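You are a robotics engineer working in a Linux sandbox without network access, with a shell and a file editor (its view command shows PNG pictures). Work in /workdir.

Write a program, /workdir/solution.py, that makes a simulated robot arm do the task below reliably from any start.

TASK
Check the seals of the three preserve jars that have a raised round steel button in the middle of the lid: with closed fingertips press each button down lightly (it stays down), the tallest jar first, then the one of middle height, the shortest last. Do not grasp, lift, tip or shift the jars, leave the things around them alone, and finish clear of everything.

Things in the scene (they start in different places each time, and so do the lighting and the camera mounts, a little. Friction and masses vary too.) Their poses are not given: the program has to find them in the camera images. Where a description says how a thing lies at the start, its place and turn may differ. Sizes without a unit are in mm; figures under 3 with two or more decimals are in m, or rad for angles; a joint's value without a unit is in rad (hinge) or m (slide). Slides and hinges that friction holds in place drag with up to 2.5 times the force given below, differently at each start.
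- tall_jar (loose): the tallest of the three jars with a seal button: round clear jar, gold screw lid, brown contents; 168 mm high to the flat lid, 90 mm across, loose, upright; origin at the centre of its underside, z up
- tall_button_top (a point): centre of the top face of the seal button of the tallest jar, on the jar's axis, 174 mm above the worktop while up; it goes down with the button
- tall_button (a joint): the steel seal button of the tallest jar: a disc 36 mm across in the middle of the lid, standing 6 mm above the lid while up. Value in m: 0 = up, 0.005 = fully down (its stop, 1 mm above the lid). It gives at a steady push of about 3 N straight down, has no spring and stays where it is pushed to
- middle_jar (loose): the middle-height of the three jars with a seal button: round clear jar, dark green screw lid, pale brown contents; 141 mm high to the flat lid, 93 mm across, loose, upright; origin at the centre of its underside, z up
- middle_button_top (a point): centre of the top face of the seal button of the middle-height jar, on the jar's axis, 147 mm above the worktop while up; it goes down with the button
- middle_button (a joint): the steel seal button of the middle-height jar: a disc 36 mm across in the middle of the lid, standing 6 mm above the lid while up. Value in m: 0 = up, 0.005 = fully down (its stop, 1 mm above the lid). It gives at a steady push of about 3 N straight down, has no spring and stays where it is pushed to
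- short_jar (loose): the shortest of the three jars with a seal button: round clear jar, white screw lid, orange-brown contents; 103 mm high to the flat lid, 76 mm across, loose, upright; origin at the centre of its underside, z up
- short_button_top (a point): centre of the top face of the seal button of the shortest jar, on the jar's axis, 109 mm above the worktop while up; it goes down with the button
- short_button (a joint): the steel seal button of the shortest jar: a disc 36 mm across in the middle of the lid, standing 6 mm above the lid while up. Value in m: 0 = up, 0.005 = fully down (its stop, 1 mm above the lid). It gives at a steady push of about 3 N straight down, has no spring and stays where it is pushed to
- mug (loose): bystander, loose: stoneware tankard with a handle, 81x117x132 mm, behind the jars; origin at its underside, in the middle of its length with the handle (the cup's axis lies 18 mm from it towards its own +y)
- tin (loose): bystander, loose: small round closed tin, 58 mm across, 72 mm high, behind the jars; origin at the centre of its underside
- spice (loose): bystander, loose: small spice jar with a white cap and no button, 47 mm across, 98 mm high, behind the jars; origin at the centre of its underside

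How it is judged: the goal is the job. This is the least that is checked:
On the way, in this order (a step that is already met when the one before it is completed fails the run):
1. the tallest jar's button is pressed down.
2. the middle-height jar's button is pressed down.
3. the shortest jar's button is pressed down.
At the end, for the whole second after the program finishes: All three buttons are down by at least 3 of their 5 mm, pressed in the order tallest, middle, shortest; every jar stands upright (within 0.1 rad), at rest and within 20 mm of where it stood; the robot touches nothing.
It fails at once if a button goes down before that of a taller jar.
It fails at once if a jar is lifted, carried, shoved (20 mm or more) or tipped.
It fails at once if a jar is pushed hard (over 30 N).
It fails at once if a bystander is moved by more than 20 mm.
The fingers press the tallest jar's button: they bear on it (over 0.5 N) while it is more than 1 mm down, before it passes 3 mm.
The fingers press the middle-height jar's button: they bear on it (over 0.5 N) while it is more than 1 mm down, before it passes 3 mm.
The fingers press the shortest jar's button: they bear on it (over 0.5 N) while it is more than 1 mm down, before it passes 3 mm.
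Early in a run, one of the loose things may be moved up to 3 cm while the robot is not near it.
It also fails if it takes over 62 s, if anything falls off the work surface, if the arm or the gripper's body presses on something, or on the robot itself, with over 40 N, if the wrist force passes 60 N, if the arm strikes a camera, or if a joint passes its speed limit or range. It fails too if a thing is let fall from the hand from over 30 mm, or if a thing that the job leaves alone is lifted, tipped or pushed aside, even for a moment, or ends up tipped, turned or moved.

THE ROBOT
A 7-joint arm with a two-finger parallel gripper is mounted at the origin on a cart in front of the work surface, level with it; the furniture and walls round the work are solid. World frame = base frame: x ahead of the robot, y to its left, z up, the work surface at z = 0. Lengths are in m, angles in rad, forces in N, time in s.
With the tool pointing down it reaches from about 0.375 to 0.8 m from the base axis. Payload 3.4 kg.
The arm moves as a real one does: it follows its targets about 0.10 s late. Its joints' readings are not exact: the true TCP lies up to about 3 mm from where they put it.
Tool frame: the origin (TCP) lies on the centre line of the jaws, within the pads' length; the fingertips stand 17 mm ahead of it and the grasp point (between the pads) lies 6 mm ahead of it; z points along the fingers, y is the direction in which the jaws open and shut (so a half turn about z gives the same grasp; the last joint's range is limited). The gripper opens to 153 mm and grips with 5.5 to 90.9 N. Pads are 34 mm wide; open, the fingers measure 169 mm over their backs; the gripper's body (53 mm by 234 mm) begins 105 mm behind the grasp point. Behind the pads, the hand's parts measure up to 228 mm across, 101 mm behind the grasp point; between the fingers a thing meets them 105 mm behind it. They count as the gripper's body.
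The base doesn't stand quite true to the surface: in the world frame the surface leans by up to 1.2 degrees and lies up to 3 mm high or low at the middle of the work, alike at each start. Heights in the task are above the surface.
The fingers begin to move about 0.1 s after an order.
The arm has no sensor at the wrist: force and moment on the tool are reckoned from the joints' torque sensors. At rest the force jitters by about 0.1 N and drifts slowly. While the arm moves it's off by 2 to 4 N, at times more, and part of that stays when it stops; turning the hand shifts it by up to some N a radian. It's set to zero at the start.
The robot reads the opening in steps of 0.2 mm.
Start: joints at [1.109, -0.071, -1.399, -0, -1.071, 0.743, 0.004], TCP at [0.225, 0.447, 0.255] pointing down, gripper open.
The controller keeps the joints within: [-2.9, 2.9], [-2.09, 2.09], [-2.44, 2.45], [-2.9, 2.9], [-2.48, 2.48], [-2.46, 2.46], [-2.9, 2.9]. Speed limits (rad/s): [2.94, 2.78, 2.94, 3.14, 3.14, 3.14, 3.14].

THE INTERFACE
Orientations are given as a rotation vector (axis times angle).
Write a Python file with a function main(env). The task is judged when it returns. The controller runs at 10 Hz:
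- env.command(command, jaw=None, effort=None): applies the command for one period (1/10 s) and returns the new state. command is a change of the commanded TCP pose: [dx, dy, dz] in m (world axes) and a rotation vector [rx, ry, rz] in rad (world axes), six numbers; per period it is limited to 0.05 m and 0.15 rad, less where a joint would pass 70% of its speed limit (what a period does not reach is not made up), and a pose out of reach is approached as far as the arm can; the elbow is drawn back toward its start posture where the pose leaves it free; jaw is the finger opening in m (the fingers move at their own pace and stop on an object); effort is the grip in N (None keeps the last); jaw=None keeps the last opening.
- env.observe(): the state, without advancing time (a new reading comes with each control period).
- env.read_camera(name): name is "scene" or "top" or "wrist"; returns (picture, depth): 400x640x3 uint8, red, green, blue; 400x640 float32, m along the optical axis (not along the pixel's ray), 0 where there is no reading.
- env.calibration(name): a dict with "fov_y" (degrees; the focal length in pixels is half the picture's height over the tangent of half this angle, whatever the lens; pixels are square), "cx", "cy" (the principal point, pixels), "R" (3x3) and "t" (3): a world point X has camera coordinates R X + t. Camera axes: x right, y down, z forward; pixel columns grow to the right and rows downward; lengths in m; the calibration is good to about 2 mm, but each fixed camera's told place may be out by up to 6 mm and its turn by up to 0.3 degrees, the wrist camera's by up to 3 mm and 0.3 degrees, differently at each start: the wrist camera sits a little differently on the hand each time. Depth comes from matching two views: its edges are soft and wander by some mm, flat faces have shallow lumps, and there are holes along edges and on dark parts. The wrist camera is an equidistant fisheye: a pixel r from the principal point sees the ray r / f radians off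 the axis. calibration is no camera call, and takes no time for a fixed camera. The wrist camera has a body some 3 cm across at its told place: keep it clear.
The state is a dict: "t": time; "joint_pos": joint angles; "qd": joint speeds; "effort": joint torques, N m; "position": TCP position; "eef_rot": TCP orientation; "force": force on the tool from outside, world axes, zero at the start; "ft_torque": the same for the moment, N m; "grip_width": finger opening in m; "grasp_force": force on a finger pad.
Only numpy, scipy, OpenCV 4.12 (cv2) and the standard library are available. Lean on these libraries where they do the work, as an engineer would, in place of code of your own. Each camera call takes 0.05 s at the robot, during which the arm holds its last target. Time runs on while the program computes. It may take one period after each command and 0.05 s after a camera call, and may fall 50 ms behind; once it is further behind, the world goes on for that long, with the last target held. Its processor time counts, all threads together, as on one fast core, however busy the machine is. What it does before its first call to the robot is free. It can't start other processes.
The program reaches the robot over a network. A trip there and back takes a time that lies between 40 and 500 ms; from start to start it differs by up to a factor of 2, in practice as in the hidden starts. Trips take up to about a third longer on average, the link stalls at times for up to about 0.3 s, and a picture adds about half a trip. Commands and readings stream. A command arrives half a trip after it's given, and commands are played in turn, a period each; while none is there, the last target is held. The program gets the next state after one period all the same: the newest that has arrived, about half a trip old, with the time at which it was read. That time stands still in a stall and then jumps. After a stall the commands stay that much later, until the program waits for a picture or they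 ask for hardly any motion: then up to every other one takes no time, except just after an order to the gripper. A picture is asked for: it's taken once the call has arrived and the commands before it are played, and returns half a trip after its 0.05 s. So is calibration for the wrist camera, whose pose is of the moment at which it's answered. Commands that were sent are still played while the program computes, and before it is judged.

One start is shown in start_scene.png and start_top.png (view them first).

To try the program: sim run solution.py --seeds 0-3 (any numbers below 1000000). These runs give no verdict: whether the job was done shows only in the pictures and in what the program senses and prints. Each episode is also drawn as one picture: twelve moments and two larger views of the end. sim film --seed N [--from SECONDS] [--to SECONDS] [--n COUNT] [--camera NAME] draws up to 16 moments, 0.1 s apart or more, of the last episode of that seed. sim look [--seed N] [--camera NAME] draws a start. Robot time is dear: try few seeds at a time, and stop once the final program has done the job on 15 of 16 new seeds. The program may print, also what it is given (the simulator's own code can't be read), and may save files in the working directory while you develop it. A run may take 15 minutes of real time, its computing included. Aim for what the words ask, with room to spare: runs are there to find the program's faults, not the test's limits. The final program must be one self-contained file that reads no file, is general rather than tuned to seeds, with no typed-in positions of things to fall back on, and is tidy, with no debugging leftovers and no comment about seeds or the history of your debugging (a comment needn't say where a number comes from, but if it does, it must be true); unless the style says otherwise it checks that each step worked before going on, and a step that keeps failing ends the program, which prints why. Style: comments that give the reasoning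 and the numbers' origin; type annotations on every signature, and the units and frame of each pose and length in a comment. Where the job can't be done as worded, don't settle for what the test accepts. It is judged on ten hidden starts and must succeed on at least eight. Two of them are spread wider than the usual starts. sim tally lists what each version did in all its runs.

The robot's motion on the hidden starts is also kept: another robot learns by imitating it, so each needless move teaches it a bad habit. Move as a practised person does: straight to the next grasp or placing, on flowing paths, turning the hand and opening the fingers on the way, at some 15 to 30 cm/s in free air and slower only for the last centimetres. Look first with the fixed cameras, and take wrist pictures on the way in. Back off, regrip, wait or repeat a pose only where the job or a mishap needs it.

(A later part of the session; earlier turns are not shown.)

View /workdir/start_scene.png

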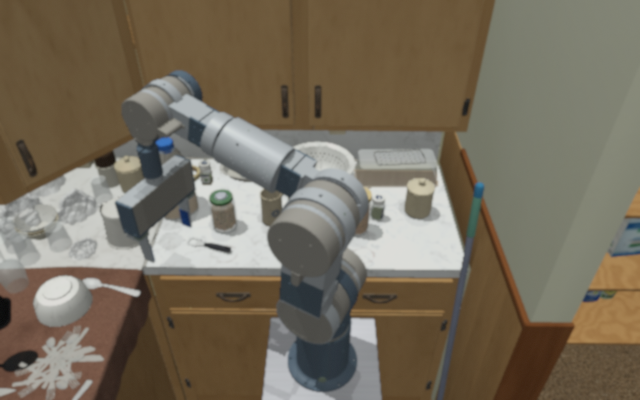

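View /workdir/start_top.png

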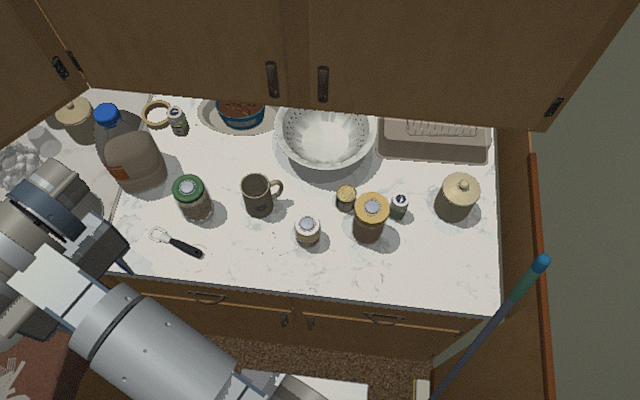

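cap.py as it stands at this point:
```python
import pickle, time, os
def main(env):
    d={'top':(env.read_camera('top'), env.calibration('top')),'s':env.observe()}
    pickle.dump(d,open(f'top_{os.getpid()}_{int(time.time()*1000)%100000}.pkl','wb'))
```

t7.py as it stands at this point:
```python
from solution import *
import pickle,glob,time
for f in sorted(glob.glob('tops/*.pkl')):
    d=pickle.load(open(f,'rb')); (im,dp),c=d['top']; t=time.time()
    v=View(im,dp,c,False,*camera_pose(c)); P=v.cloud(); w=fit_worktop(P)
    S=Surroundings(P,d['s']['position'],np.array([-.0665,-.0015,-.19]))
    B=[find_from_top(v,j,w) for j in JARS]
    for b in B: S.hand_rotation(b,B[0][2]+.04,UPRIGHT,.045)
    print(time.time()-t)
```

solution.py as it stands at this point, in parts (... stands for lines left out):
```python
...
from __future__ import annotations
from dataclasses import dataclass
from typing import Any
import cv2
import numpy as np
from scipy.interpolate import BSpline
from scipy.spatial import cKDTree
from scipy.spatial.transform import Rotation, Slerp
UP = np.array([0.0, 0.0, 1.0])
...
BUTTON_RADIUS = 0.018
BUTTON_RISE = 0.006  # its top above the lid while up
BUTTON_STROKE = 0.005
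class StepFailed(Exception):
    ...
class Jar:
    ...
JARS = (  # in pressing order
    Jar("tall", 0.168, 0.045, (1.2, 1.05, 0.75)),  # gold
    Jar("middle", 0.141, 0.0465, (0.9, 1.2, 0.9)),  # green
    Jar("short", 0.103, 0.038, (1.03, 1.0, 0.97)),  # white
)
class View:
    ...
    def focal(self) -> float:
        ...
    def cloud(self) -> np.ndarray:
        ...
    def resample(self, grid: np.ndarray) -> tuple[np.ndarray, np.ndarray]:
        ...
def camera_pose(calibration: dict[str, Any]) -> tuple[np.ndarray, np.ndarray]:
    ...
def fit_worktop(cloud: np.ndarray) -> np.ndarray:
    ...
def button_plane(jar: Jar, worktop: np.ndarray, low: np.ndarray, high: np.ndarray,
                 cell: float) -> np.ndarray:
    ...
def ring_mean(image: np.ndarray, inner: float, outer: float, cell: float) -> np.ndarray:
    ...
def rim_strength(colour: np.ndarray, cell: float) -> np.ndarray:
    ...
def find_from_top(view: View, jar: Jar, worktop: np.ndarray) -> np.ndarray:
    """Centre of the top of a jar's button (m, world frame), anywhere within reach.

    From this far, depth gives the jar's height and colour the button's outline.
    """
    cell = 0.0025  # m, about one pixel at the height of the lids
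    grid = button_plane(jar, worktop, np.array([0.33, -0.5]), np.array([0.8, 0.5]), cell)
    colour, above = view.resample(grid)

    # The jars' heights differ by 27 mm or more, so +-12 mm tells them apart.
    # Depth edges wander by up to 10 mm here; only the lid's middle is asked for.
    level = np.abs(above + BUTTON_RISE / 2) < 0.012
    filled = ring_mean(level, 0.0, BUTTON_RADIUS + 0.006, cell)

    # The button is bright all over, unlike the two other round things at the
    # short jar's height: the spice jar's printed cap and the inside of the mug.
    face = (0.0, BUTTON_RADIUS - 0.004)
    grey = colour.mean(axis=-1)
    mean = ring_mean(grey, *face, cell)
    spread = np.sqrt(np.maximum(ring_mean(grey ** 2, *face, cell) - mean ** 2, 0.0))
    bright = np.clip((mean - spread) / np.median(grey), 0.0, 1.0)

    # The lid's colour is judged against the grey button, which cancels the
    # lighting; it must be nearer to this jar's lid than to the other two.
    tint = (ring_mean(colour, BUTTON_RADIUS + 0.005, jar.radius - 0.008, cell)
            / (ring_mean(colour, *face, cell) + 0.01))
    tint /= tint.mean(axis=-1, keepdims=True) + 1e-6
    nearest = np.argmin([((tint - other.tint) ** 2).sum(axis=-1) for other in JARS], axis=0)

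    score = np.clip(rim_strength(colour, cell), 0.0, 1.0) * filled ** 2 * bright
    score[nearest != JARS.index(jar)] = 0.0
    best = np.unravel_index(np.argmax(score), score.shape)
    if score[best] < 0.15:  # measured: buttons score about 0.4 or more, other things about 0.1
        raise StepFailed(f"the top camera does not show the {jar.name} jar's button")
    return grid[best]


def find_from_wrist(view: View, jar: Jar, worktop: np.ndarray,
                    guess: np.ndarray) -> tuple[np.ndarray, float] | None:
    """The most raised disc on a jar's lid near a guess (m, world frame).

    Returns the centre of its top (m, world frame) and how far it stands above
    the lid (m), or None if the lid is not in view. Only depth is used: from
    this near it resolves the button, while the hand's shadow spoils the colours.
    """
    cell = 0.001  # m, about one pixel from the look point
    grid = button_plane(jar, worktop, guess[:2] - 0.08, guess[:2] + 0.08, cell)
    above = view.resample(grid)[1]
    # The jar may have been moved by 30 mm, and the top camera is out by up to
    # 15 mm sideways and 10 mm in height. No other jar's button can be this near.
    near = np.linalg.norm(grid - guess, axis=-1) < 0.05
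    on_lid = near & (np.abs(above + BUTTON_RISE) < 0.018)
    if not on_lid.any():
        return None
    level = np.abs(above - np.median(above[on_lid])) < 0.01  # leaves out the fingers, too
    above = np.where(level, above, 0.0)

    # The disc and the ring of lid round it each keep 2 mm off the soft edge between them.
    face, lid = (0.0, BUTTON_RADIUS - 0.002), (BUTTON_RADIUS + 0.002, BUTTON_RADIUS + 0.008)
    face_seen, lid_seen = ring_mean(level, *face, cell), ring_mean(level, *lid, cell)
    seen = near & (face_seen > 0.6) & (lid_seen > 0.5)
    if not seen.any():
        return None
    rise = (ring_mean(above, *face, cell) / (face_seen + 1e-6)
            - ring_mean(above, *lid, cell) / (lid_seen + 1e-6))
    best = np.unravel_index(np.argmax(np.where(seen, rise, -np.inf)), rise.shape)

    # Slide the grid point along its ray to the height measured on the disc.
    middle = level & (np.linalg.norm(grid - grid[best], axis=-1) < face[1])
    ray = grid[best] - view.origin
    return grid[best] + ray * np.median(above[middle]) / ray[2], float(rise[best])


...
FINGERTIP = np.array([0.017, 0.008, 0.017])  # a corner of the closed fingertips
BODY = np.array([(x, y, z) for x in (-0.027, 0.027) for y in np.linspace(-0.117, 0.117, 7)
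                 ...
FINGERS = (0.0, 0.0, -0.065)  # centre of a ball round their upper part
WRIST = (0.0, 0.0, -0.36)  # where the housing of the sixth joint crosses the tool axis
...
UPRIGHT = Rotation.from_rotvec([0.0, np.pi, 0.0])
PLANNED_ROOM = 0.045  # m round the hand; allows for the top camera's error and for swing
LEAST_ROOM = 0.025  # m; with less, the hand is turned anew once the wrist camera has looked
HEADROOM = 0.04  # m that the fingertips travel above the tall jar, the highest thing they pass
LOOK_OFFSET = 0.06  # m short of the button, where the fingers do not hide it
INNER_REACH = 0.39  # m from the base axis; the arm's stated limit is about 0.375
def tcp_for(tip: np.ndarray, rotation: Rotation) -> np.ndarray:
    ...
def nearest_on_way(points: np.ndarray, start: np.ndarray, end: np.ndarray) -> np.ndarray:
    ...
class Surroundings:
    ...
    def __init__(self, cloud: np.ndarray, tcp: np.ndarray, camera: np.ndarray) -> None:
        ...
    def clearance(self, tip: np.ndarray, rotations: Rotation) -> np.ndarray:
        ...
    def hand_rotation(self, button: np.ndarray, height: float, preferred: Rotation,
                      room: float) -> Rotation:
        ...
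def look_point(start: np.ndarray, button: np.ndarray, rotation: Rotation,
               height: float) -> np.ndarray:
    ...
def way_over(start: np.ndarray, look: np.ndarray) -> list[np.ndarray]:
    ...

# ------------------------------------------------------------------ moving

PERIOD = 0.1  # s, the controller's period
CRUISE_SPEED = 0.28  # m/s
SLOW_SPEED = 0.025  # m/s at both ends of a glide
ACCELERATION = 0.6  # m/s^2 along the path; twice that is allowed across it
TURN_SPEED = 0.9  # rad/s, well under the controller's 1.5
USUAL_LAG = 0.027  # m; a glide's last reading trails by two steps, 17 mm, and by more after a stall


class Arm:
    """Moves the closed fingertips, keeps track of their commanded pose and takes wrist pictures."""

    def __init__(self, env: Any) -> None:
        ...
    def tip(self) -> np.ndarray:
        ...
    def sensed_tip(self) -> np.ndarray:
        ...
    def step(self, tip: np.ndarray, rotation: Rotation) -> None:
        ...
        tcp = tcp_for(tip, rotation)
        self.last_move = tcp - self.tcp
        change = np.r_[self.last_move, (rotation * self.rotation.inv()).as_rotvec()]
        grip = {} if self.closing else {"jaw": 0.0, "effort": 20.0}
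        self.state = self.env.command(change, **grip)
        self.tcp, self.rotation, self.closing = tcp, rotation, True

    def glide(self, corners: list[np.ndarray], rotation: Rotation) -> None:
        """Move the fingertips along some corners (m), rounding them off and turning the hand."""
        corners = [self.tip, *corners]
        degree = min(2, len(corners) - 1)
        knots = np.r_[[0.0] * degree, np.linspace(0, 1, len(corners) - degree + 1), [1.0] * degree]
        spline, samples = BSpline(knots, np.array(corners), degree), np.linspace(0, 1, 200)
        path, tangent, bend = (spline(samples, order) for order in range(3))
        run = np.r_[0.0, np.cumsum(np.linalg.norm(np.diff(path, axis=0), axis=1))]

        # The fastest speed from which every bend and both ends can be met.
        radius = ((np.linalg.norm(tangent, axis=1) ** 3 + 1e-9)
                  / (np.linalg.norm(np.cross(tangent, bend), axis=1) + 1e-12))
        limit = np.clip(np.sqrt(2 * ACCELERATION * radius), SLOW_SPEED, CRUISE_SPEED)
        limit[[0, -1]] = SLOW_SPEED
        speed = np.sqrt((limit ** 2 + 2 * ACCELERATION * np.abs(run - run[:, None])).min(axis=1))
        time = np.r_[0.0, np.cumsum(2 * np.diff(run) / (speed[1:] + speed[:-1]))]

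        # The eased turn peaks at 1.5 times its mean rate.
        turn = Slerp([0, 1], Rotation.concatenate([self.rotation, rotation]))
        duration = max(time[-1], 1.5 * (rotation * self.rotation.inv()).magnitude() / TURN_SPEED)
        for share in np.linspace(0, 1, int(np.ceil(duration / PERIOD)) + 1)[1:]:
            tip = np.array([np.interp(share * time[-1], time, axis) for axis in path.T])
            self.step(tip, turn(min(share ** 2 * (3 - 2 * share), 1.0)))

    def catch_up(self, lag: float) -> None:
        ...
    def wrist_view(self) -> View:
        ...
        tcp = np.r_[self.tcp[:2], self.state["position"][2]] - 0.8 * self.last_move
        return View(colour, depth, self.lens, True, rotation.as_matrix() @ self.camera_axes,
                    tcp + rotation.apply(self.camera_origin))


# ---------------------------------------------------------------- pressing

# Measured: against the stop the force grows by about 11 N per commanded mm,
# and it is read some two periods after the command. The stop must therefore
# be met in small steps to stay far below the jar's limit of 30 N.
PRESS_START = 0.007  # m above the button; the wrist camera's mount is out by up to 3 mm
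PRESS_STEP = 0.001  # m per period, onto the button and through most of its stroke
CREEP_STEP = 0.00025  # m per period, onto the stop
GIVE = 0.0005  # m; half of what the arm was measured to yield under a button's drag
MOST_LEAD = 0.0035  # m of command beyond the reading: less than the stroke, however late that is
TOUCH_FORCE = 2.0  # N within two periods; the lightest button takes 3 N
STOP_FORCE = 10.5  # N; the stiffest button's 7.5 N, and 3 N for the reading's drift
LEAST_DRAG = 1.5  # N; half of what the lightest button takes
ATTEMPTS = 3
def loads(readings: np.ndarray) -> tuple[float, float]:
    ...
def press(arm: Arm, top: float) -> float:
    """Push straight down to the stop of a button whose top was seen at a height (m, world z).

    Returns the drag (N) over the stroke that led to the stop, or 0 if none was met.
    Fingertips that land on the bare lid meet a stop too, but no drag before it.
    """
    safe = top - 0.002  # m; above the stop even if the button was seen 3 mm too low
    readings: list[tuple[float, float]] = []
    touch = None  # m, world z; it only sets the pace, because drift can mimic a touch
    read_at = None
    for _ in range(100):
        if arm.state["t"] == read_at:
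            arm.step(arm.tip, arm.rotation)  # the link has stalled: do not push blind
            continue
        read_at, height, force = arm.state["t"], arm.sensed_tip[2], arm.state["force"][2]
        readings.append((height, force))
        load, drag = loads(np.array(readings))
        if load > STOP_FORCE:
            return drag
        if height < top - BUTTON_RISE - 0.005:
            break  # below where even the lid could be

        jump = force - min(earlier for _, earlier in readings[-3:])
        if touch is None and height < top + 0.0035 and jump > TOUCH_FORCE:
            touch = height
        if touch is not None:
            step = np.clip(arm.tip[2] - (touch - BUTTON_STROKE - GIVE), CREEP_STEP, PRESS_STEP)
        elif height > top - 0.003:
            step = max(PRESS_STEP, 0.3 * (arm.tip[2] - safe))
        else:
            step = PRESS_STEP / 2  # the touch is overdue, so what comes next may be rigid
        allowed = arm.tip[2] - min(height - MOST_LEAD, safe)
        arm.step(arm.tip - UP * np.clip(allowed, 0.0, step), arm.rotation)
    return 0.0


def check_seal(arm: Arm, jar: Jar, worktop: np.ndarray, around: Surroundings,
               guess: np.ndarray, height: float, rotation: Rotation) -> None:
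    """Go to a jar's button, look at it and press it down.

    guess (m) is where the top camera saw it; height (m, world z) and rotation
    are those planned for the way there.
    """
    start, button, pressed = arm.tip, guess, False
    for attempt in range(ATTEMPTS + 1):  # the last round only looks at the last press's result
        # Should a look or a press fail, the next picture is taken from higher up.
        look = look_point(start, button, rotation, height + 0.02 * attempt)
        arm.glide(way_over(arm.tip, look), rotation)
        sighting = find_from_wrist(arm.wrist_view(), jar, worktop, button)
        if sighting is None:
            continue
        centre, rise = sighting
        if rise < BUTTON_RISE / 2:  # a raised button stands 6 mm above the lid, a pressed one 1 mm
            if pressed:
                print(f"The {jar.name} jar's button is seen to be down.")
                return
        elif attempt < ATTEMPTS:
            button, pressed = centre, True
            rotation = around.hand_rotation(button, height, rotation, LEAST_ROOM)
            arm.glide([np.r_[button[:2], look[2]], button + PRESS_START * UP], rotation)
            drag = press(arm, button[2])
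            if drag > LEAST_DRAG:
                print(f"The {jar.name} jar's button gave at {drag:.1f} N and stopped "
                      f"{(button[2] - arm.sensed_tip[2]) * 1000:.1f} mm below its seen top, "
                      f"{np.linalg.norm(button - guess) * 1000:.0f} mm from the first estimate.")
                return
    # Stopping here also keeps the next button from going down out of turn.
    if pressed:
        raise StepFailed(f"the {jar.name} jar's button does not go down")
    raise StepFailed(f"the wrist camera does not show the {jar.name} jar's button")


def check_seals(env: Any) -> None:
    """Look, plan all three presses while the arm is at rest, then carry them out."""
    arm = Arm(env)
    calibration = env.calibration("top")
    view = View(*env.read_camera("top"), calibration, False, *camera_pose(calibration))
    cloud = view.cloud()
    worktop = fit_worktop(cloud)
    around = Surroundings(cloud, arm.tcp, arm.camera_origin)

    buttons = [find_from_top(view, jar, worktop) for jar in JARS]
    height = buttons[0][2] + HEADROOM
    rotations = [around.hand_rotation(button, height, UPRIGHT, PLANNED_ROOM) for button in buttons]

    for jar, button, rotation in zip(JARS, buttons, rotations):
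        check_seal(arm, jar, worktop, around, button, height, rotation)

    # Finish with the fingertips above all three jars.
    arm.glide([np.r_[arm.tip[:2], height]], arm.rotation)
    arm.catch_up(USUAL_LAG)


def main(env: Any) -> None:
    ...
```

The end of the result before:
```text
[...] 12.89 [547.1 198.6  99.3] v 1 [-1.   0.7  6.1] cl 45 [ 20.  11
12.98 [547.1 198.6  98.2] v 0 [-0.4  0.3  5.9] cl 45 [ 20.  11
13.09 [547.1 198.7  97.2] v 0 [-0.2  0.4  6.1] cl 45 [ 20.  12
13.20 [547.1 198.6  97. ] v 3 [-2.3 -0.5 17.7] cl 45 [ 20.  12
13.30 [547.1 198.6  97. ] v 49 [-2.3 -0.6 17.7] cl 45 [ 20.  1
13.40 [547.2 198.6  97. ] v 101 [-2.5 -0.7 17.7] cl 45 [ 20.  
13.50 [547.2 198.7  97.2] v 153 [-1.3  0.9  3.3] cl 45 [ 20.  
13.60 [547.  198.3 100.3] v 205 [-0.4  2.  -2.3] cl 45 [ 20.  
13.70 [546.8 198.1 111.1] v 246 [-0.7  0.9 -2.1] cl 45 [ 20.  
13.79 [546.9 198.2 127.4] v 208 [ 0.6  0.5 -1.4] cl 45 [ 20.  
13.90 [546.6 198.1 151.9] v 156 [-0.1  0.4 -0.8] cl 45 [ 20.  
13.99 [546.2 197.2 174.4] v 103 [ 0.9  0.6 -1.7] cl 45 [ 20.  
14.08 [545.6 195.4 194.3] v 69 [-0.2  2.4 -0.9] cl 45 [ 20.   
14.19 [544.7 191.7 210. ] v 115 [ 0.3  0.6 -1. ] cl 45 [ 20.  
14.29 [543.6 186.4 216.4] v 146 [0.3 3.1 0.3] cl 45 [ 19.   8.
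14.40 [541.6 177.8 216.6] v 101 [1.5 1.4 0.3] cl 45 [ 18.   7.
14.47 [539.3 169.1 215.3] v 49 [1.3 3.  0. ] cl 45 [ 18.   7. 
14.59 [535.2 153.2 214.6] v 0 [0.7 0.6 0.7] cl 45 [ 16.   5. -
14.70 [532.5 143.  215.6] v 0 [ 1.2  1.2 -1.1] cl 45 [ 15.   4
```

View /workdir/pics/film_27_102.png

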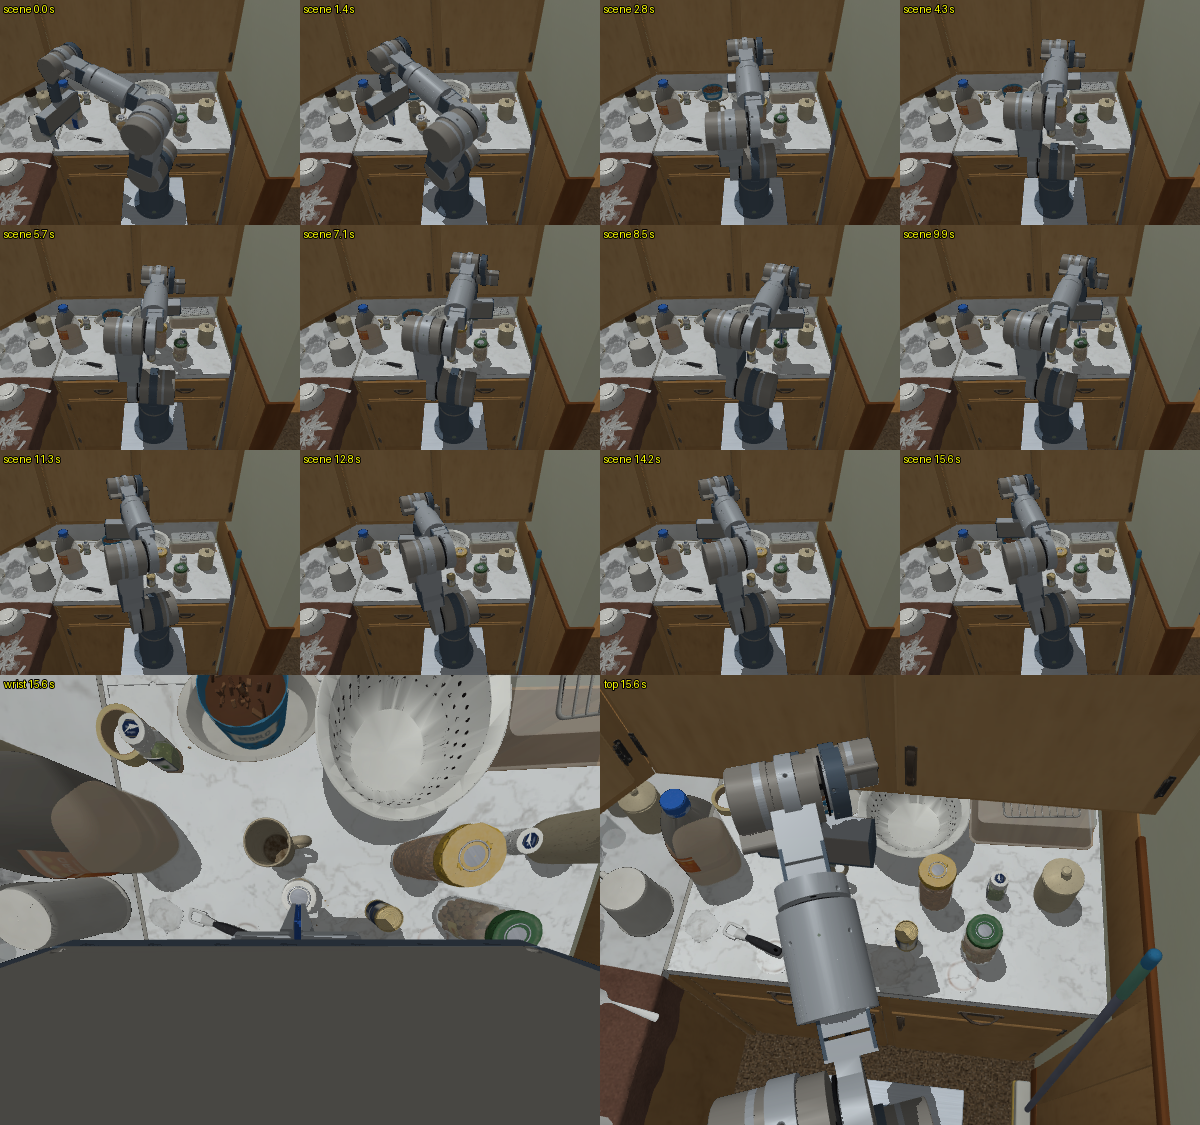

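```bash
cd /workdir; python3 - <<'E'
s=open('solution.py').read()
def rep(a,b):
    global s
    assert s.count(a)==1,a
    s=s.replace(a,b)
rep("guess[:2] - 0.08, guess[:2] + 0.08","guess[:2] - 0.085, guess[:2] + 0.085")
rep('''    # The jar may have been moved by 30 mm, and the top camera is out by up to
    # 15 mm sideways and 10 mm in height. No other jar's button can be this near.
    near = np.linalg.norm(grid - guess, axis=-1) < 0.05
    on_lid = near & (np.abs(above + BUTTON_RISE) < 0.018)''','''    # The jar may have been moved by 30 mm, and the two cameras were measured to
    # disagree by up to 18 mm. No other jar's button can be this near.
    near = np.linalg.norm(grid - guess, axis=-1) < 0.055
    on_lid = near & (np.abs(above + BUTTON_RISE) < 0.02)''')
rep('''    def glide(self, corners: list[np.ndarray], rotation: Rotation) -> None:
        """Move the fingertips along some corners (m), rounding them off and turning the hand."""
''','''    def glide(self, corners: list[np.ndarray], rotation: Rotation, gently: bool = False) -> None:
        """Move the fingertips along some corners (m), rounding them off and turning the hand.

        A gentle glide eases out, so that the arm does not rebound and upset the force reading.
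        """
''')
rep('''        limit[[0, -1]] = SLOW_SPEED
''','''        limit[[0, -1]] = SLOW_SPEED
        if gently:
            limit = np.minimum(limit, SLOW_SPEED + (run[-1] - run) / EASE_TIME)
''')
rep('''TURN_SPEED = 0.9''','''EASE_TIME = 0.25  # s, the time constant of a gentle arrival; about half the arm's own swing
TURN_SPEED = 0.9''')
rep("; about half the arm's own swing","")
rep('''PRESS_START = 0.007  # m above the button; the wrist camera's mount is out by up to 3 mm
''','''HEIGHT_DOUBT = 0.006  # m; the wrist camera's mount and the TCP are each out by up to 3 mm
PRESS_START = HEIGHT_DOUBT + 0.003  # m above the button, where the glide ends
''')
rep('''"""Push straight down to the stop of a button whose top was seen at a height (m, world z).''','''"""Push straight down to the stop of a button with its top expected at a height (m, world z).''')
rep('''    safe = top - 0.002  # m; above the stop even if the button was seen 3 mm too low
''','''    safe = top + HEIGHT_DOUBT - BUTTON_STROKE  # m, world z; the stop cannot be higher
''')
rep("top - BUTTON_RISE - 0.005:","top - BUTTON_RISE - HEIGHT_DOUBT:")
rep("height < top + 0.0035 and","height < top + HEIGHT_DOUBT and")
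rep("0.3 * (arm.tip[2] - safe))","0.25 * (arm.tip[2] - safe))")
a=s.index("def check_seal("); b=s.index("    # Stopping here also")
s=s[:a]+'''def check_seal(arm: Arm, jar: Jar, worktop: np.ndarray, around: Surroundings,
               guess: np.ndarray, height: float, rotation: Rotation, offset: float) -> float:
    """Go to a jar's button, look at it and press it down.

    guess (m) is where the top camera saw it; height (m, world z) and rotation
    are those planned for the way there. offset (m) is how much higher the last
    button was felt than the wrist camera saw it; this button's is returned.
    """
    start, button, pressed = arm.tip, guess, False
    for attempt in range(ATTEMPTS + 1):  # the last round only looks at the last press's result
        # Should a look or a press fail, the next picture is taken from higher up.
        look = look_point(start, button, rotation, height + 0.02 * attempt)
        arm.glide(way_over(arm.tip, look), rotation)
        sighting = find_from_wrist(arm.wrist_view(), jar, worktop, button)
        if sighting is None:
            continue
        centre, rise = sighting
        if rise < BUTTON_RISE / 2:  # a raised button stands 6 mm above the lid, a pressed one 1 mm
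            if pressed:
                print(f"The {jar.name} jar's button is seen to be down.")
                return offset
        elif attempt < ATTEMPTS:
            button, pressed = centre + offset * UP, True
            rotation = around.hand_rotation(button, height, rotation, LEAST_ROOM)
            way_down = [np.r_[button[:2], look[2]], button + PRESS_START * UP]
            arm.glide(way_down, rotation, gently=True)
            drag = press(arm, button[2])
            if drag > LEAST_DRAG:
                stop = arm.sensed_tip[2]
                print(f"The {jar.name} jar's button gave at {drag:.1f} N and stopped "
                      f"{(button[2] - stop) * 1000:.1f} mm below its expected top, "
                      f"{np.linalg.norm(button - guess) * 1000:.0f} mm from the first estimate.")
                return stop + BUTTON_STROKE - centre[2]
'''+s[b:]
rep('''    for jar, button, rotation in zip(JARS, buttons, rotations):
        check_seal(arm, jar, worktop, around, button, height, rotation)
''','''    offset = 0.0  # m; most of the wrist camera's height error carries over from jar to jar
    for jar, button, rotation in zip(JARS, buttons, rotations):
        offset = check_seal(arm, jar, worktop, around, button, height, rotation, offset)
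''')
open('solution.py','w').write(s)
E
awk 'length>100' solution.py
cat > trace.py <<'E'

_pr=press
def press(arm,top):
    st=arm.step; T=[]; t0=arm.state['t']
    def step(t,r): T.append('%.1f/%.1f'%((arm.sensed_tip[2]-top)*1e3,arm.state['force'][2])); st(t,r)
    arm.step=step; r=_pr(arm,top); del arm.step; print('  %.1fs'%(arm.state['t']-t0),' '.join(T)); return r
E
cat solution.py trace.py > dev.py; sim run dev.py --seeds 1,101,102
```

```text
seed 1: ran (20.26 s, 0.25 s of it while the program computed)
  peaks (forces smoothed over 0.04 s; joint_speed as a share of its limit): {'wrist_N': 13.65, 'joint_speed': 0.28}
  printed:
      2.1s 15.7/-0.2 12.0/-0.2 9.6/-0.9 7.9/-1.3 6.7/-0.7 5.2/-0.2 4.1/-0.9 3.1/-0.5 2.0/-0.3 1.1/-0.8 0.2/-0.7 -0.8/-0.7 -1.8/3.0 -2.4/3.8 -3.2/4.6 -4.5/4.2 -5.3/4.6 -6.0/5.3 -6.6/5.2 -6.8/9.0 -6.8/9.4
    The tall jar's button gave at 5.3 N and stopped 6.9 mm below its expected top, 6 mm from the first estimate.
      3.1s 16.0/1.3 12.7/1.3 10.4/2.3 8.4/1.3 6.7/1.2 5.4/2.1 4.2/1.6 3.2/1.5 2.1/1.7 1.2/1.9 0.3/2.7 -0.3/8.4 -0.5/8.7 -1.1/8.2 -1.7/8.7 -2.1/8.8 -2.5/8.5 -3.1/8.8 -3.6/9.2 -3.9/8.8 -4.1/8.7 -4.4/9.0 -4.6/9.0 -4.8/8.7 -5.1/8.6 -5.3/8.6 -5.5/9.7 -5.5/10.3 -5.6/11.1 -5.6/11.7 -5.6/12.3
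    The middle jar's button gave at 7.1 N and stopped 5.7 mm below its expected top, 4 mm from the first estimate.
      2.2s 21.2/-0.4 17.3/-0.5 12.1/0.9 8.6/1.3 6.9/1.2 5.9/1.0 5.0/1.0 3.8/1.0 2.6/1.3 1.7/1.7 1.4/5.3 1.1/5.2 -0.0/5.2 -1.1/5.0 -1.6/5.3 -2.1/5.3 -3.0/4.8 -3.6/5.1 -3.7/7.3 -3.7/7.9 -3.7/9.8 -3.8/11.0
    The short jar's button gave at 4.2 N and stopped 3.8 mm below its expected top, 7 mm from the first estimate.
seed 101: ran (22.55 s, 0.25 s of it while the program computed)
  peaks (forces smoothed over 0.04 s; joint_speed as a share of its limit): {'wrist_N': 14.86, 'joint_speed': 0.22}
  printed:
      6.0s 18.8/-0.0 14.0/0.9 10.9/1.8 8.8/2.0 7.4/1.5 6.1/1.5 4.8/2.3 3.6/2.2 2.6/2.8 1.6/3.2 1.2/2.5 0.3/2.1 -0.3/8.1 -0.6/8.2 -1.0/8.5 -1.7/8.4 -2.4/8.0 -2.6/8.1 -3.0/7.6 -3.8/8.1 -4.3/7.8 -4.6/8.0 -4.7/8.2 -5.0/8.2 -5.2/8.1 -5.4/9.2 -5.4/9.7 -5.4/10.4 -5.4/10.8 -5.4/11.6 -5.4/12.0 -5.5/12.6 -5.4/12.8 -5.4/13.1 -5.4/13.2 -5.4/13.1 -5.4/13.2 -5.5/13.3 -5.5/13.3 -5.5/13.2 -5.4/13.3 -5.5/13.5 -5.5/13.4 -5.5/13.4 -5.4/13.4 -5.4/13.4 -5.4/13.6 -5.4/13.5 -5.5/13.4 -5.4/13.4 -5.4/13.4 -5.4/13.4 -5.4/13.5 -5.4/13.5 -5.4/13.6 -5.4/13.6 -5.4/13.7 -5.4/13.7 -5.4/13.7 -5.4/13.7
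    The tall jar's button gave at 5.2 N and stopped 5.4 mm below its expected top, 3 mm from the first estimate.
      1.8s 16.1/-0.4 12.9/0.2 10.4/1.2 8.2/1.2 6.4/0.9 5.2/0.4 4.1/0.3 3.2/0.1 2.1/0.0 1.5/5.3 0.9/5.6 -0.1/6.0 -0.9/6.1 -1.5/6.4 -2.4/6.4 -2.9/6.8 -3.2/7.1 -3.2/10.3
    The middle jar's button gave at 5.9 N and stopped 3.3 mm below its expected top, 6 mm from the first estimate.
      2.5s 18.0/1.2 14.0/1.9 11.0/1.9 8.3/2.2 6.6/2.5 5.3/2.2 4.3/2.8 3.3/2.4 2.1/2.0 1.3/1.6 0.5/2.5 -0.4/7.8 -0.9/8.4 -1.5/8.4 -2.4/7.2 -3.0/7.6 -3.5/7.9 -4.3/7.6 -4.8/7.5 -5.0/7.2 -5.2/7.2 -5.4/7.6 -5.5/9.8 -5.5/11.0 -5.6/12.6
    The short jar's button gave at 5.6 N and stopped 5.6 mm below its expected top, 4 mm from the first estimate.
seed 102: ran (18.52 s, 0.21 s of it while the program computed)
  peaks (forces smoothed over 0.04 s; joint_speed as a share of its limit): {'wrist_N': 15.7, 'joint_speed': 0.2}
  printed:
      2.2s 17.4/1.4 15.1/0.7 10.1/1.9 8.5/1.9 6.9/1.9 5.7/1.6 4.5/1.3 3.3/1.1 2.4/4.1 2.0/4.6 1.5/4.2 0.3/3.8 -0.8/3.4 -1.3/3.6 -2.1/3.6 -2.6/3.8 -2.7/5.8 -2.8/6.6 -2.8/8.7 -2.9/9.4 -2.8/10.4 -2.9/11.2
    The tall jar's button gave at 2.3 N and stopped 2.9 mm below its expected top, 13 mm from the first estimate.
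      2.0s 15.9/1.1 13.0/1.7 10.6/2.3 8.1/2.1 6.4/1.5 5.4/1.2 4.2/1.3 3.2/1.1 2.2/0.3 1.7/7.0 1.3/7.2 0.4/7.7 -0.5/8.0 -0.9/7.9 -1.6/7.5 -2.3/7.2 -2.7/7.4 -2.9/7.5 -3.1/9.3 -3.1/11.2
    The middle jar's button gave at 6.5 N and stopped 3.2 mm below its expected top, 15 mm from the first estimate.
      2.1s 18.3/0.5 14.0/-0.2 10.6/0.4 8.2/0.2 7.0/0.4 5.8/0.9 4.7/0.3 3.5/1.4 2.5/0.7 1.6/0.5 1.1/4.2 0.5/5.5 -0.3/5.4 -1.2/5.7 -1.8/5.6 -2.4/6.2 -3.1/6.0 -3.6/6.2 -3.8/6.2 -4.0/9.7 -4.0/10.5
    The short jar's button gave at 5.0 N and stopped 4.1 mm below its expected top, 10 mm from the first estimate.
seed 1 drawn, picture: /workdir/pics/film_31_1.png
seed 101 drawn, picture: /workdir/pics/film_31_101.png
seed 102 drawn, picture: /workdir/pics/film_31_102.png
3 run
```

```bash
cd /workdir; python3 - <<'E'
s=open('solution.py').read()
def rep(a,b):
    global s
    assert s.count(a)==1,a
    s=s.replace(a,b)
rep('''        allowed = arm.tip[2] - min(height - MOST_LEAD, safe)
        arm.step(arm.tip - UP * np.clip(allowed, 0.0, step), arm.rotation)
''','''        # Creeping may exceed the lead: a leaning hand is softer and needs more to reach STOP_FORCE.
        allowed = arm.tip[2] - min(height - MOST_LEAD, safe)
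        least = 0.0 if touch is None else CREEP_STEP
        arm.step(arm.tip - UP * np.clip(allowed, least, step), arm.rotation)
''')
rep("the force grows by about 11 N per","the force grows by up to 12 N per")
open('solution.py','w').write(s)
E
awk 'length>100' solution.py; sim run solution.py --seeds 200-203
```

```text
seed 200: ran (18.68 s, 0.21 s of it while the program computed)
  peaks (forces smoothed over 0.04 s; joint_speed as a share of its limit): {'wrist_N': 16.51, 'joint_speed': 0.22}
  printed:
    The tall jar's button gave at 5.6 N and stopped 3.6 mm below its expected top, 9 mm from the first estimate.
    The middle jar's button gave at 7.4 N and stopped 4.3 mm below its expected top, 10 mm from the first estimate.
    The short jar's button gave at 7.7 N and stopped 5.2 mm below its expected top, 8 mm from the first estimate.
seed 201: ran (16.44 s, 0.15 s of it while the program computed)
  peaks (forces smoothed over 0.04 s; joint_speed as a share of its limit): {'wrist_N': 14.34, 'joint_speed': 0.23}
  printed:
    The tall jar's button gave at 4.2 N and stopped 5.8 mm below its expected top, 4 mm from the first estimate.
    The middle jar's button gave at 3.7 N and stopped 5.2 mm below its expected top, 4 mm from the first estimate.
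    The short jar's button gave at 8.3 N and stopped 3.4 mm below its expected top, 10 mm from the first estimate.
seed 202: ran (18.77 s, 0.15 s of it while the program computed)
  peaks (forces smoothed over 0.04 s; joint_speed as a share of its limit): {'wrist_N': 16.74, 'joint_speed': 0.21}
  printed:
    The tall jar's button gave at 5.6 N and stopped 4.0 mm below its expected top, 11 mm from the first estimate.
    The middle jar's button gave at 5.2 N and stopped 4.9 mm below its expected top, 10 mm from the first estimate.
    The short jar's button gave at 6.3 N and stopped 3.2 mm below its expected top, 9 mm from the first estimate.
seed 203: ran (19.25 s, 0.18 s of it while the program computed)
  peaks (forces smoothed over 0.04 s; joint_speed as a share of its limit): {'wrist_N': 16.75, 'joint_speed': 0.24}
  printed:
    The tall jar's button gave at 6.6 N and stopped 2.3 mm below its expected top, 16 mm from the first estimate.
    The middle jar's button gave at 5.1 N and stopped 5.5 mm below its expected top, 14 mm from the first estimate.
    The short jar's button gave at 7.0 N and stopped 4.9 mm below its expected top, 23 mm from the first estimate.
seed 200 drawn, picture: /workdir/pics/film_35_200.png
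seed 201 drawn, picture: /workdir/pics/film_35_201.png
seed 202 drawn, picture: /workdir/pics/film_35_202.png
seed 203 drawn, picture: /workdir/pics/film_35_203.png
4 run
```

```bash
cd /workdir; sim run solution.py --seeds 204-209
```

View /workdir/pics/film_35_203.png

```text
seed 204: ran (19.31 s, 0.24 s of it while the program computed)
  peaks (forces smoothed over 0.04 s; joint_speed as a share of its limit): {'wrist_N': 16.35, 'joint_speed': 0.23}
  printed:
    The tall jar's button gave at 4.8 N and stopped 5.5 mm below its expected top, 10 mm from the first estimate.
    The middle jar's button gave at 6.2 N and stopped 3.8 mm below its expected top, 9 mm from the first estimate.
    The short jar's button gave at 2.9 N and stopped 6.7 mm below its expected top, 9 mm from the first estimate.
seed 205: ran (19.33 s, 0.15 s of it while the program computed)
  peaks (forces smoothed over 0.04 s; joint_speed as a share of its limit): {'wrist_N': 16.78, 'joint_speed': 0.25}
  printed:
    The tall jar's button gave at 5.8 N and stopped 6.4 mm below its expected top, 4 mm from the first estimate.
    The middle jar's button gave at 6.5 N and stopped 3.7 mm below its expected top, 6 mm from the first estimate.
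    The short jar's button gave at 4.7 N and stopped 6.9 mm below its expected top, 10 mm from the first estimate.
seed 206: ran (19.19 s, 0.19 s of it while the program computed)
  peaks (forces smoothed over 0.04 s; joint_speed as a share of its limit): {'wrist_N': 17.63, 'joint_speed': 0.22}
  printed:
    The tall jar's button gave at 7.5 N and stopped 4.6 mm below its expected top, 4 mm from the first estimate.
    The middle jar's button gave at 4.0 N and stopped 4.3 mm below its expected top, 6 mm from the first estimate.
    The short jar's button gave at 3.9 N and stopped 5.1 mm below its expected top, 7 mm from the first estimate.
seed 207: ran (18.07 s, 0.2 s of it while the program computed)
  peaks (forces smoothed over 0.04 s; joint_speed as a share of its limit): {'wrist_N': 16.78, 'joint_speed': 0.22}
  printed:
    The tall jar's button gave at 5.6 N and stopped 6.1 mm below its expected top, 9 mm from the first estimate.
    The middle jar's button gave at 5.4 N and stopped 3.8 mm below its expected top, 10 mm from the first estimate.
    The short jar's button gave at 6.8 N and stopped 4.3 mm below its expected top, 10 mm from the first estimate.
seed 208: ran (18.22 s, 0.14 s of it while the program computed)
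  peaks (forces smoothed over 0.04 s; joint_speed as a share of its limit): {'wrist_N': 17.01, 'joint_speed': 0.25}
  printed:
    The tall jar's button gave at 5.3 N and stopped 7.2 mm below its expected top, 7 mm from the first estimate.
    The middle jar's button gave at 6.7 N and stopped 5.2 mm below its expected top, 4 mm from the first estimate.
    The short jar's button gave at 5.1 N and stopped 5.5 mm below its expected top, 6 mm from the first estimate.
seed 209: ran (19.04 s, 0.13 s of it while the program computed)
  peaks (forces smoothed over 0.04 s; joint_speed as a share of its limit): {'wrist_N': 18.41, 'joint_speed': 0.24}
  printed:
    The tall jar's button gave at 2.8 N and stopped 7.4 mm below its expected top, 7 mm from the first estimate.
    The middle jar's button gave at 5.7 N and stopped 3.8 mm below its expected top, 5 mm from the first estimate.
    The short jar's button gave at 3.3 N and stopped 6.9 mm below its expected top, 3 mm from the first estimate.
seed 204 drawn, picture: /workdir/pics/film_41_204.png
seed 205 drawn, picture: /workdir/pics/film_41_205.png
seed 206 drawn, picture: /workdir/pics/film_41_206.png
seed 207 drawn, picture: /workdir/pics/film_41_207.png
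seed 208 drawn, picture: /workdir/pics/film_41_208.png
seed 209 drawn, picture: /workdir/pics/film_41_209.png
6 run
```

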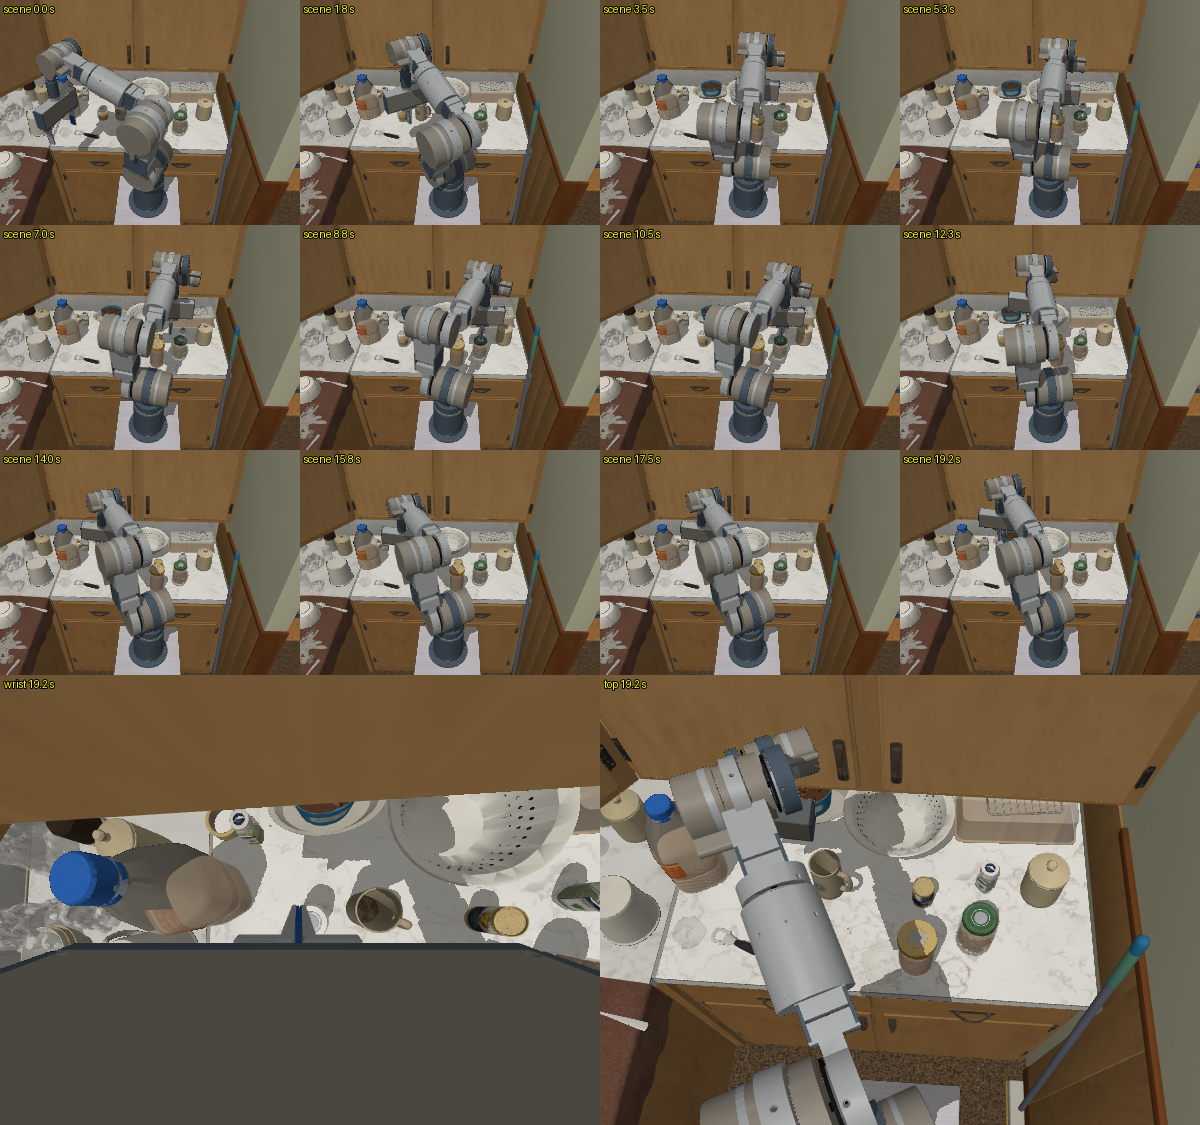

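```bash
cd /workdir; sim run solution.py --seeds 210-215; sim tally
```

```text
seed 210: ran (17.45 s, 0.15 s of it while the program computed)
  peaks (forces smoothed over 0.04 s; joint_speed as a share of its limit): {'wrist_N': 18.15, 'joint_speed': 0.22}
  printed:
    The tall jar's button gave at 5.7 N and stopped 6.8 mm below its expected top, 5 mm from the first estimate.
    The middle jar's button gave at 3.9 N and stopped 4.3 mm below its expected top, 3 mm from the first estimate.
    The short jar's button gave at 2.3 N and stopped 5.4 mm below its expected top, 3 mm from the first estimate.
seed 211: ran (17.74 s, 0.16 s of it while the program computed)
  peaks (forces smoothed over 0.04 s; joint_speed as a share of its limit): {'wrist_N': 15.59, 'joint_speed': 0.19}
  printed:
    The tall jar's button gave at 3.7 N and stopped 5.6 mm below its expected top, 3 mm from the first estimate.
    The middle jar's button gave at 6.1 N and stopped 5.3 mm below its expected top, 5 mm from the first estimate.
    The short jar's button gave at 6.9 N and stopped 5.1 mm below its expected top, 3 mm from the first estimate.
seed 212: ran (17.4 s, 0.28 s of it while the program computed)
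  peaks (forces smoothed over 0.04 s; joint_speed as a share of its limit): {'wrist_N': 15.91, 'joint_speed': 0.24}
  printed:
    The tall jar's button gave at 5.1 N and stopped 6.6 mm below its expected top, 4 mm from the first estimate.
    The middle jar's button gave at 5.4 N and stopped 5.1 mm below its expected top, 7 mm from the first estimate.
    The short jar's button gave at 4.1 N and stopped 3.9 mm below its expected top, 10 mm from the first estimate.
seed 213: ran (20.06 s, 0.15 s of it while the program computed)
  peaks (forces smoothed over 0.04 s; joint_speed as a share of its limit): {'wrist_N': 17.6, 'joint_speed': 0.24}
  printed:
    The tall jar's button gave at 6.1 N and stopped 7.6 mm below its expected top, 4 mm from the first estimate.
    The middle jar's button gave at 4.9 N and stopped 3.9 mm below its expected top, 12 mm from the first estimate.
    The short jar's button gave at 4.1 N and stopped 7.3 mm below its expected top, 7 mm from the first estimate.
seed 214: ran (18.3 s, 0.14 s of it while the program computed)
  peaks (forces smoothed over 0.04 s; joint_speed as a share of its limit): {'wrist_N': 18.55, 'joint_speed': 0.24}
  printed:
    The tall jar's button gave at 7.6 N and stopped 3.2 mm below its expected top, 18 mm from the first estimate.
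    The middle jar's button gave at 2.9 N and stopped 4.1 mm below its expected top, 16 mm from the first estimate.
    The short jar's button gave at 4.8 N and stopped 4.4 mm below its expected top, 14 mm from the first estimate.
seed 215: ran (18.12 s, 0.29 s of it while the program computed)
  peaks (forces smoothed over 0.04 s; joint_speed as a share of its limit): {'wrist_N': 14.4, 'joint_speed': 0.23}
  printed:
    The tall jar's button gave at 8.5 N and stopped 6.7 mm below its expected top, 7 mm from the first estimate.
    The middle jar's button gave at 5.1 N and stopped 3.6 mm below its expected top, 6 mm from the first estimate.
    The short jar's button gave at 3.7 N and stopped 4.7 mm below its expected top, 9 mm from the first estimate.
seed 210 drawn, picture: /workdir/pics/film_47_210.png
seed 211 drawn, picture: /workdir/pics/film_47_211.png
seed 212 drawn, picture: /workdir/pics/film_47_212.png
seed 213 drawn, picture: /workdir/pics/film_47_213.png
seed 214 drawn, picture: /workdir/pics/film_47_214.png
seed 215 drawn, picture: /workdir/pics/film_47_215.png
6 run
version 1, cap.py: 2 runs, on seeds 0-1; peak wrist force 0 N, highest fall 0 mm, largest shift of a thing to be left alone 0 mm
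version 2, dev.py: 1 runs, on seeds 0; peak wrist force 28 N, highest fall 0 mm, largest shift of a thing to be left alone 0 mm
version 3, cap.py: 12 runs, on seeds 6-17; peak wrist force 0 N, highest fall 0 mm, largest shift of a thing to be left alone 0 mm
version 4, dev.py: 2 runs, on seeds 1,13; peak wrist force 14 N, highest fall 0 mm, largest shift of a thing to be left alone 1 mm
version 5, dev.py: 1 runs, on seeds 3; peak wrist force 26 N, highest fall 0 mm, largest shift of a thing to be left alone 0 mm
version 6, dev.py: 2 runs, on seeds 1,16; peak wrist force 12 N, highest fall 0 mm, largest shift of a thing to be left alone 1 mm
version 7, dev.py: 3 runs, on seeds 1-2,9; peak wrist force 15 N, highest fall 0 mm, largest shift of a thing to be left alone 2 mm
version 8, solution.py: 4 runs, on seeds 100-103; peak wrist force 17 N, highest fall 0 mm, largest shift of a thing to be left alone 0 mm
version 9, dev.py: 1 runs, on seeds 102; peak wrist force 17 N, highest fall 0 mm, largest shift of a thing to be left alone 0 mm
version 10, dev.py: 3 runs, on seeds 1,101-102; peak wrist force 16 N, highest fall 0 mm, largest shift of a thing to be left alone 2 mm
version 11, solution.py as it stands: 16 runs, on seeds 200-215; peak wrist force 19 N, highest fall 0 mm, largest shift of a thing to be left alone 1 mm
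```

```bash
cd /workdir; sim film --seed 203 --from 0 --to 10 --n 6 --camera top; mkdir -p dev_files; mv *.pkl tops t[0-9].py part?.py lib.py u.py cap.py exp1.py fault.py verify.py wrap.py trace.py dev.py m.png m2.png dev_files/; rm -rf __pycache__; ls; grep -nE "DBG|seed|open\(|pickle" solution.py; ls -t pics | head -1
```

```text
picture: /workdir/pics/part_1_203.png
dev_files
pics
solution.py
start_scene.png
start_top.png
part_1_203.png
```

View /workdir/pics/part_1_203.png

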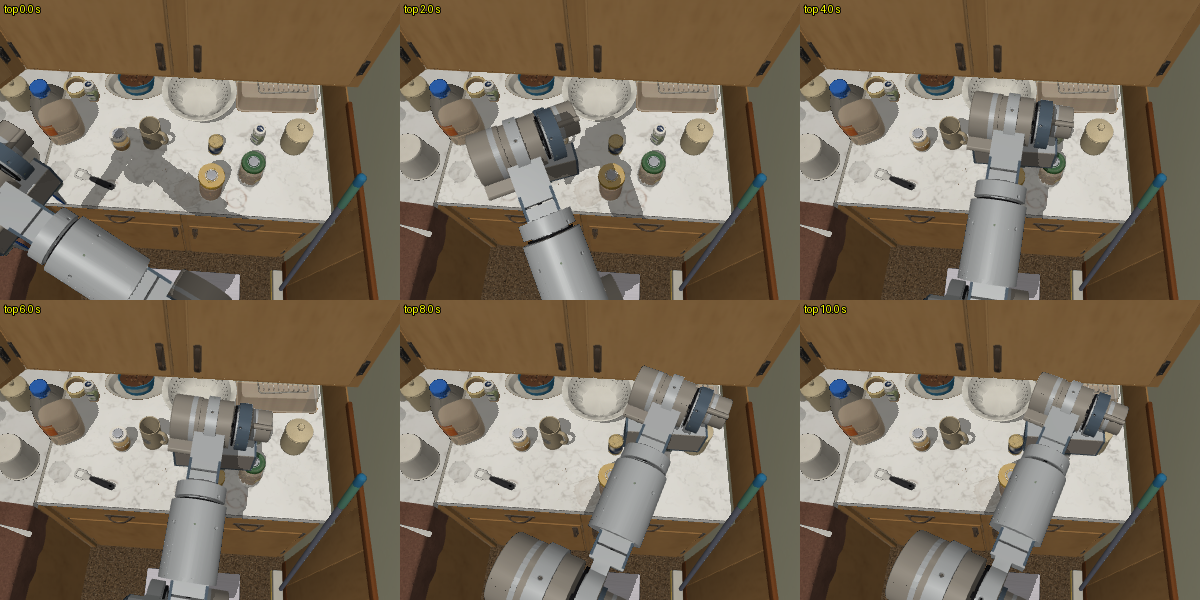

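```bash
cd /workdir; sim run dev_files/cap.py --seeds 203 | head -1; mv top_*.pkl dev_files/tops/z203.pkl; cd dev_files; cat > sh.py <<'E'
import pickle,glob,sys
src=open(sys.argv[1]).read().replace("    if score[best] < ","    return grid[best],score,grid\n    if score[best] < ")
exec(src)
rng=np.random.default_rng(0); out=[]
for f in sorted(glob.glob('tops/*.pkl')):
    (im,dp),c=pickle.load(open(f,'rb'))['top']
    v=View(im,dp,c,False,*camera_pose(c)); w=fit_worktop(v.cloud())
    for j in JARS:
        b,sc,g=find_from_top(v,j,w); near=np.linalg.norm(g-b,axis=-1)<.025
        if '203' in f[-8:]: print('203',j.name,b.round(3),sc.max().round(2),sc[np.linalg.norm(g-b,axis=-1)>.04].max().round(2)); continue
        p=c['R']@b+c['t']; u=p[:2]/p[2]*v.focal+(c['cx'],c['cy']); yy,xx=np.mgrid[:400,:640]
        for k in range(5):
            a=rng.uniform(0,7); off=-99 if k==0 else rng.uniform(-5,5)
            m=(np.hypot(xx-u[0],yy-u[1])<40)&((xx-u[0])*np.cos(a)+(yy-u[1])*np.sin(a)>off)
            im2=(im*(1-.5*cv2.GaussianBlur(m.astype('f'),(0,0),.7))[...,None]).astype('u1')
            b2,s2,_=find_from_top(View(im2,dp,c,False,*camera_pose(c)),j,w)
            out.append((JARS.index(j),k>0,s2[near].max(),s2[np.linalg.norm(g-b,axis=-1)>.04].max(),np.linalg.norm(b2-b)))
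o=np.array(out)
for j in range(3):
  for k in (0,1):
    q=o[(o[:,0]==j)&(o[:,1]==k)]; print(JARS[j].name,['full','half'][k],len(q),'score min %.2f med %.2f'%(q[:,2].min(),np.median(q[:,2])),'other max %.2f'%q[:,3].max(),'wrong',(q[:,4]>.025).sum(),'under .15:',(q[:,2]<.15).sum(),'err max %.3f'%q[q[:,4]<.025,4].max())
E
python3 sh.py ../solution.py
```

```text
seed 203: ran (1.52 s)
203 tall [ 0.438 -0.03   0.18 ] 0.74 0.01
203 middle [ 0.508 -0.177  0.154] 0.82 0.0
203 short [0.595 0.323 0.111] 0.28 0.05
tall full 14 score min 0.27 med 0.38 other max 0.01 wrong 0 under .15: 0 err max 0.003
tall half 56 score min 0.15 med 0.49 other max 0.01 wrong 0 under .15: 1 err max 0.013
middle full 14 score min 0.32 med 0.42 other max 0.00 wrong 0 under .15: 0 err max 0.003
middle half 56 score min 0.23 med 0.48 other max 0.00 wrong 0 under .15: 0 err max 0.011
short full 14 score min 0.20 med 0.27 other max 0.13 wrong 0 under .15: 0 err max 0.000
short half 56 score min 0.16 med 0.29 other max 0.13 wrong 0 under .15: 0 err max 0.025
```

```bash
cd /workdir; cp solution.py dev_files/tested.py; python3 - <<'E'
import ast
s=open('solution.py').read(); o=s
s=s.replace("disagree by up to 18 mm.","disagree by up to 23 mm.")
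s=s.replace("    if score[best] < 0.15:  # measured: buttons score about 0.4 or more, other things about 0.1\n","    # Measured: buttons score about 0.4 or more (half that in shadow), other things up to 0.13.\n    if score[best] < 0.15:\n")
assert s!=o and ast.dump(ast.parse(s))==ast.dump(ast.parse(o)); open('solution.py','w').write(s)
E
diff dev_files/tested.py solution.py; sim run solution.py --seeds 216; sim tally | tail -3
```

```text
188c188,189
<     if score[best] < 0.15:  # measured: buttons score about 0.4 or more, other things about 0.1
---
>     # Measured: buttons score about 0.4 or more (half that in shadow), other things up to 0.13.
>     if score[best] < 0.15:
205c206
<     # disagree by up to 18 mm. No other jar's button can be this near.
---
>     # disagree by up to 23 mm. No other jar's button can be this near.
seed 216: ran (17.6 s, 0.15 s of it while the program computed)
  peaks (forces smoothed over 0.04 s; joint_speed as a share of its limit): {'wrist_N': 14.95, 'joint_speed': 0.21}
  printed:
    The tall jar's button gave at 4.3 N and stopped 5.4 mm below its expected top, 12 mm from the first estimate.
    The middle jar's button gave at 8.9 N and stopped 6.5 mm below its expected top, 15 mm from the first estimate.
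    The short jar's button gave at 3.8 N and stopped 3.3 mm below its expected top, 9 mm from the first estimate.
seed 216 drawn, picture: /workdir/pics/film_49_216.png
1 run
version 10, dev.py: 3 runs, on seeds 1,101-102; peak wrist force 16 N, highest fall 0 mm, largest shift of a thing to be left alone 2 mm
version 11, solution.py: 16 runs, on seeds 200-215; peak wrist force 19 N, highest fall 0 mm, largest shift of a thing to be left alone 1 mm
version 12, solution.py as it stands: 1 runs, on seeds 216; peak wrist force 15 N, highest fall 0 mm, largest shift of a thing to be left alone 1 mm
```

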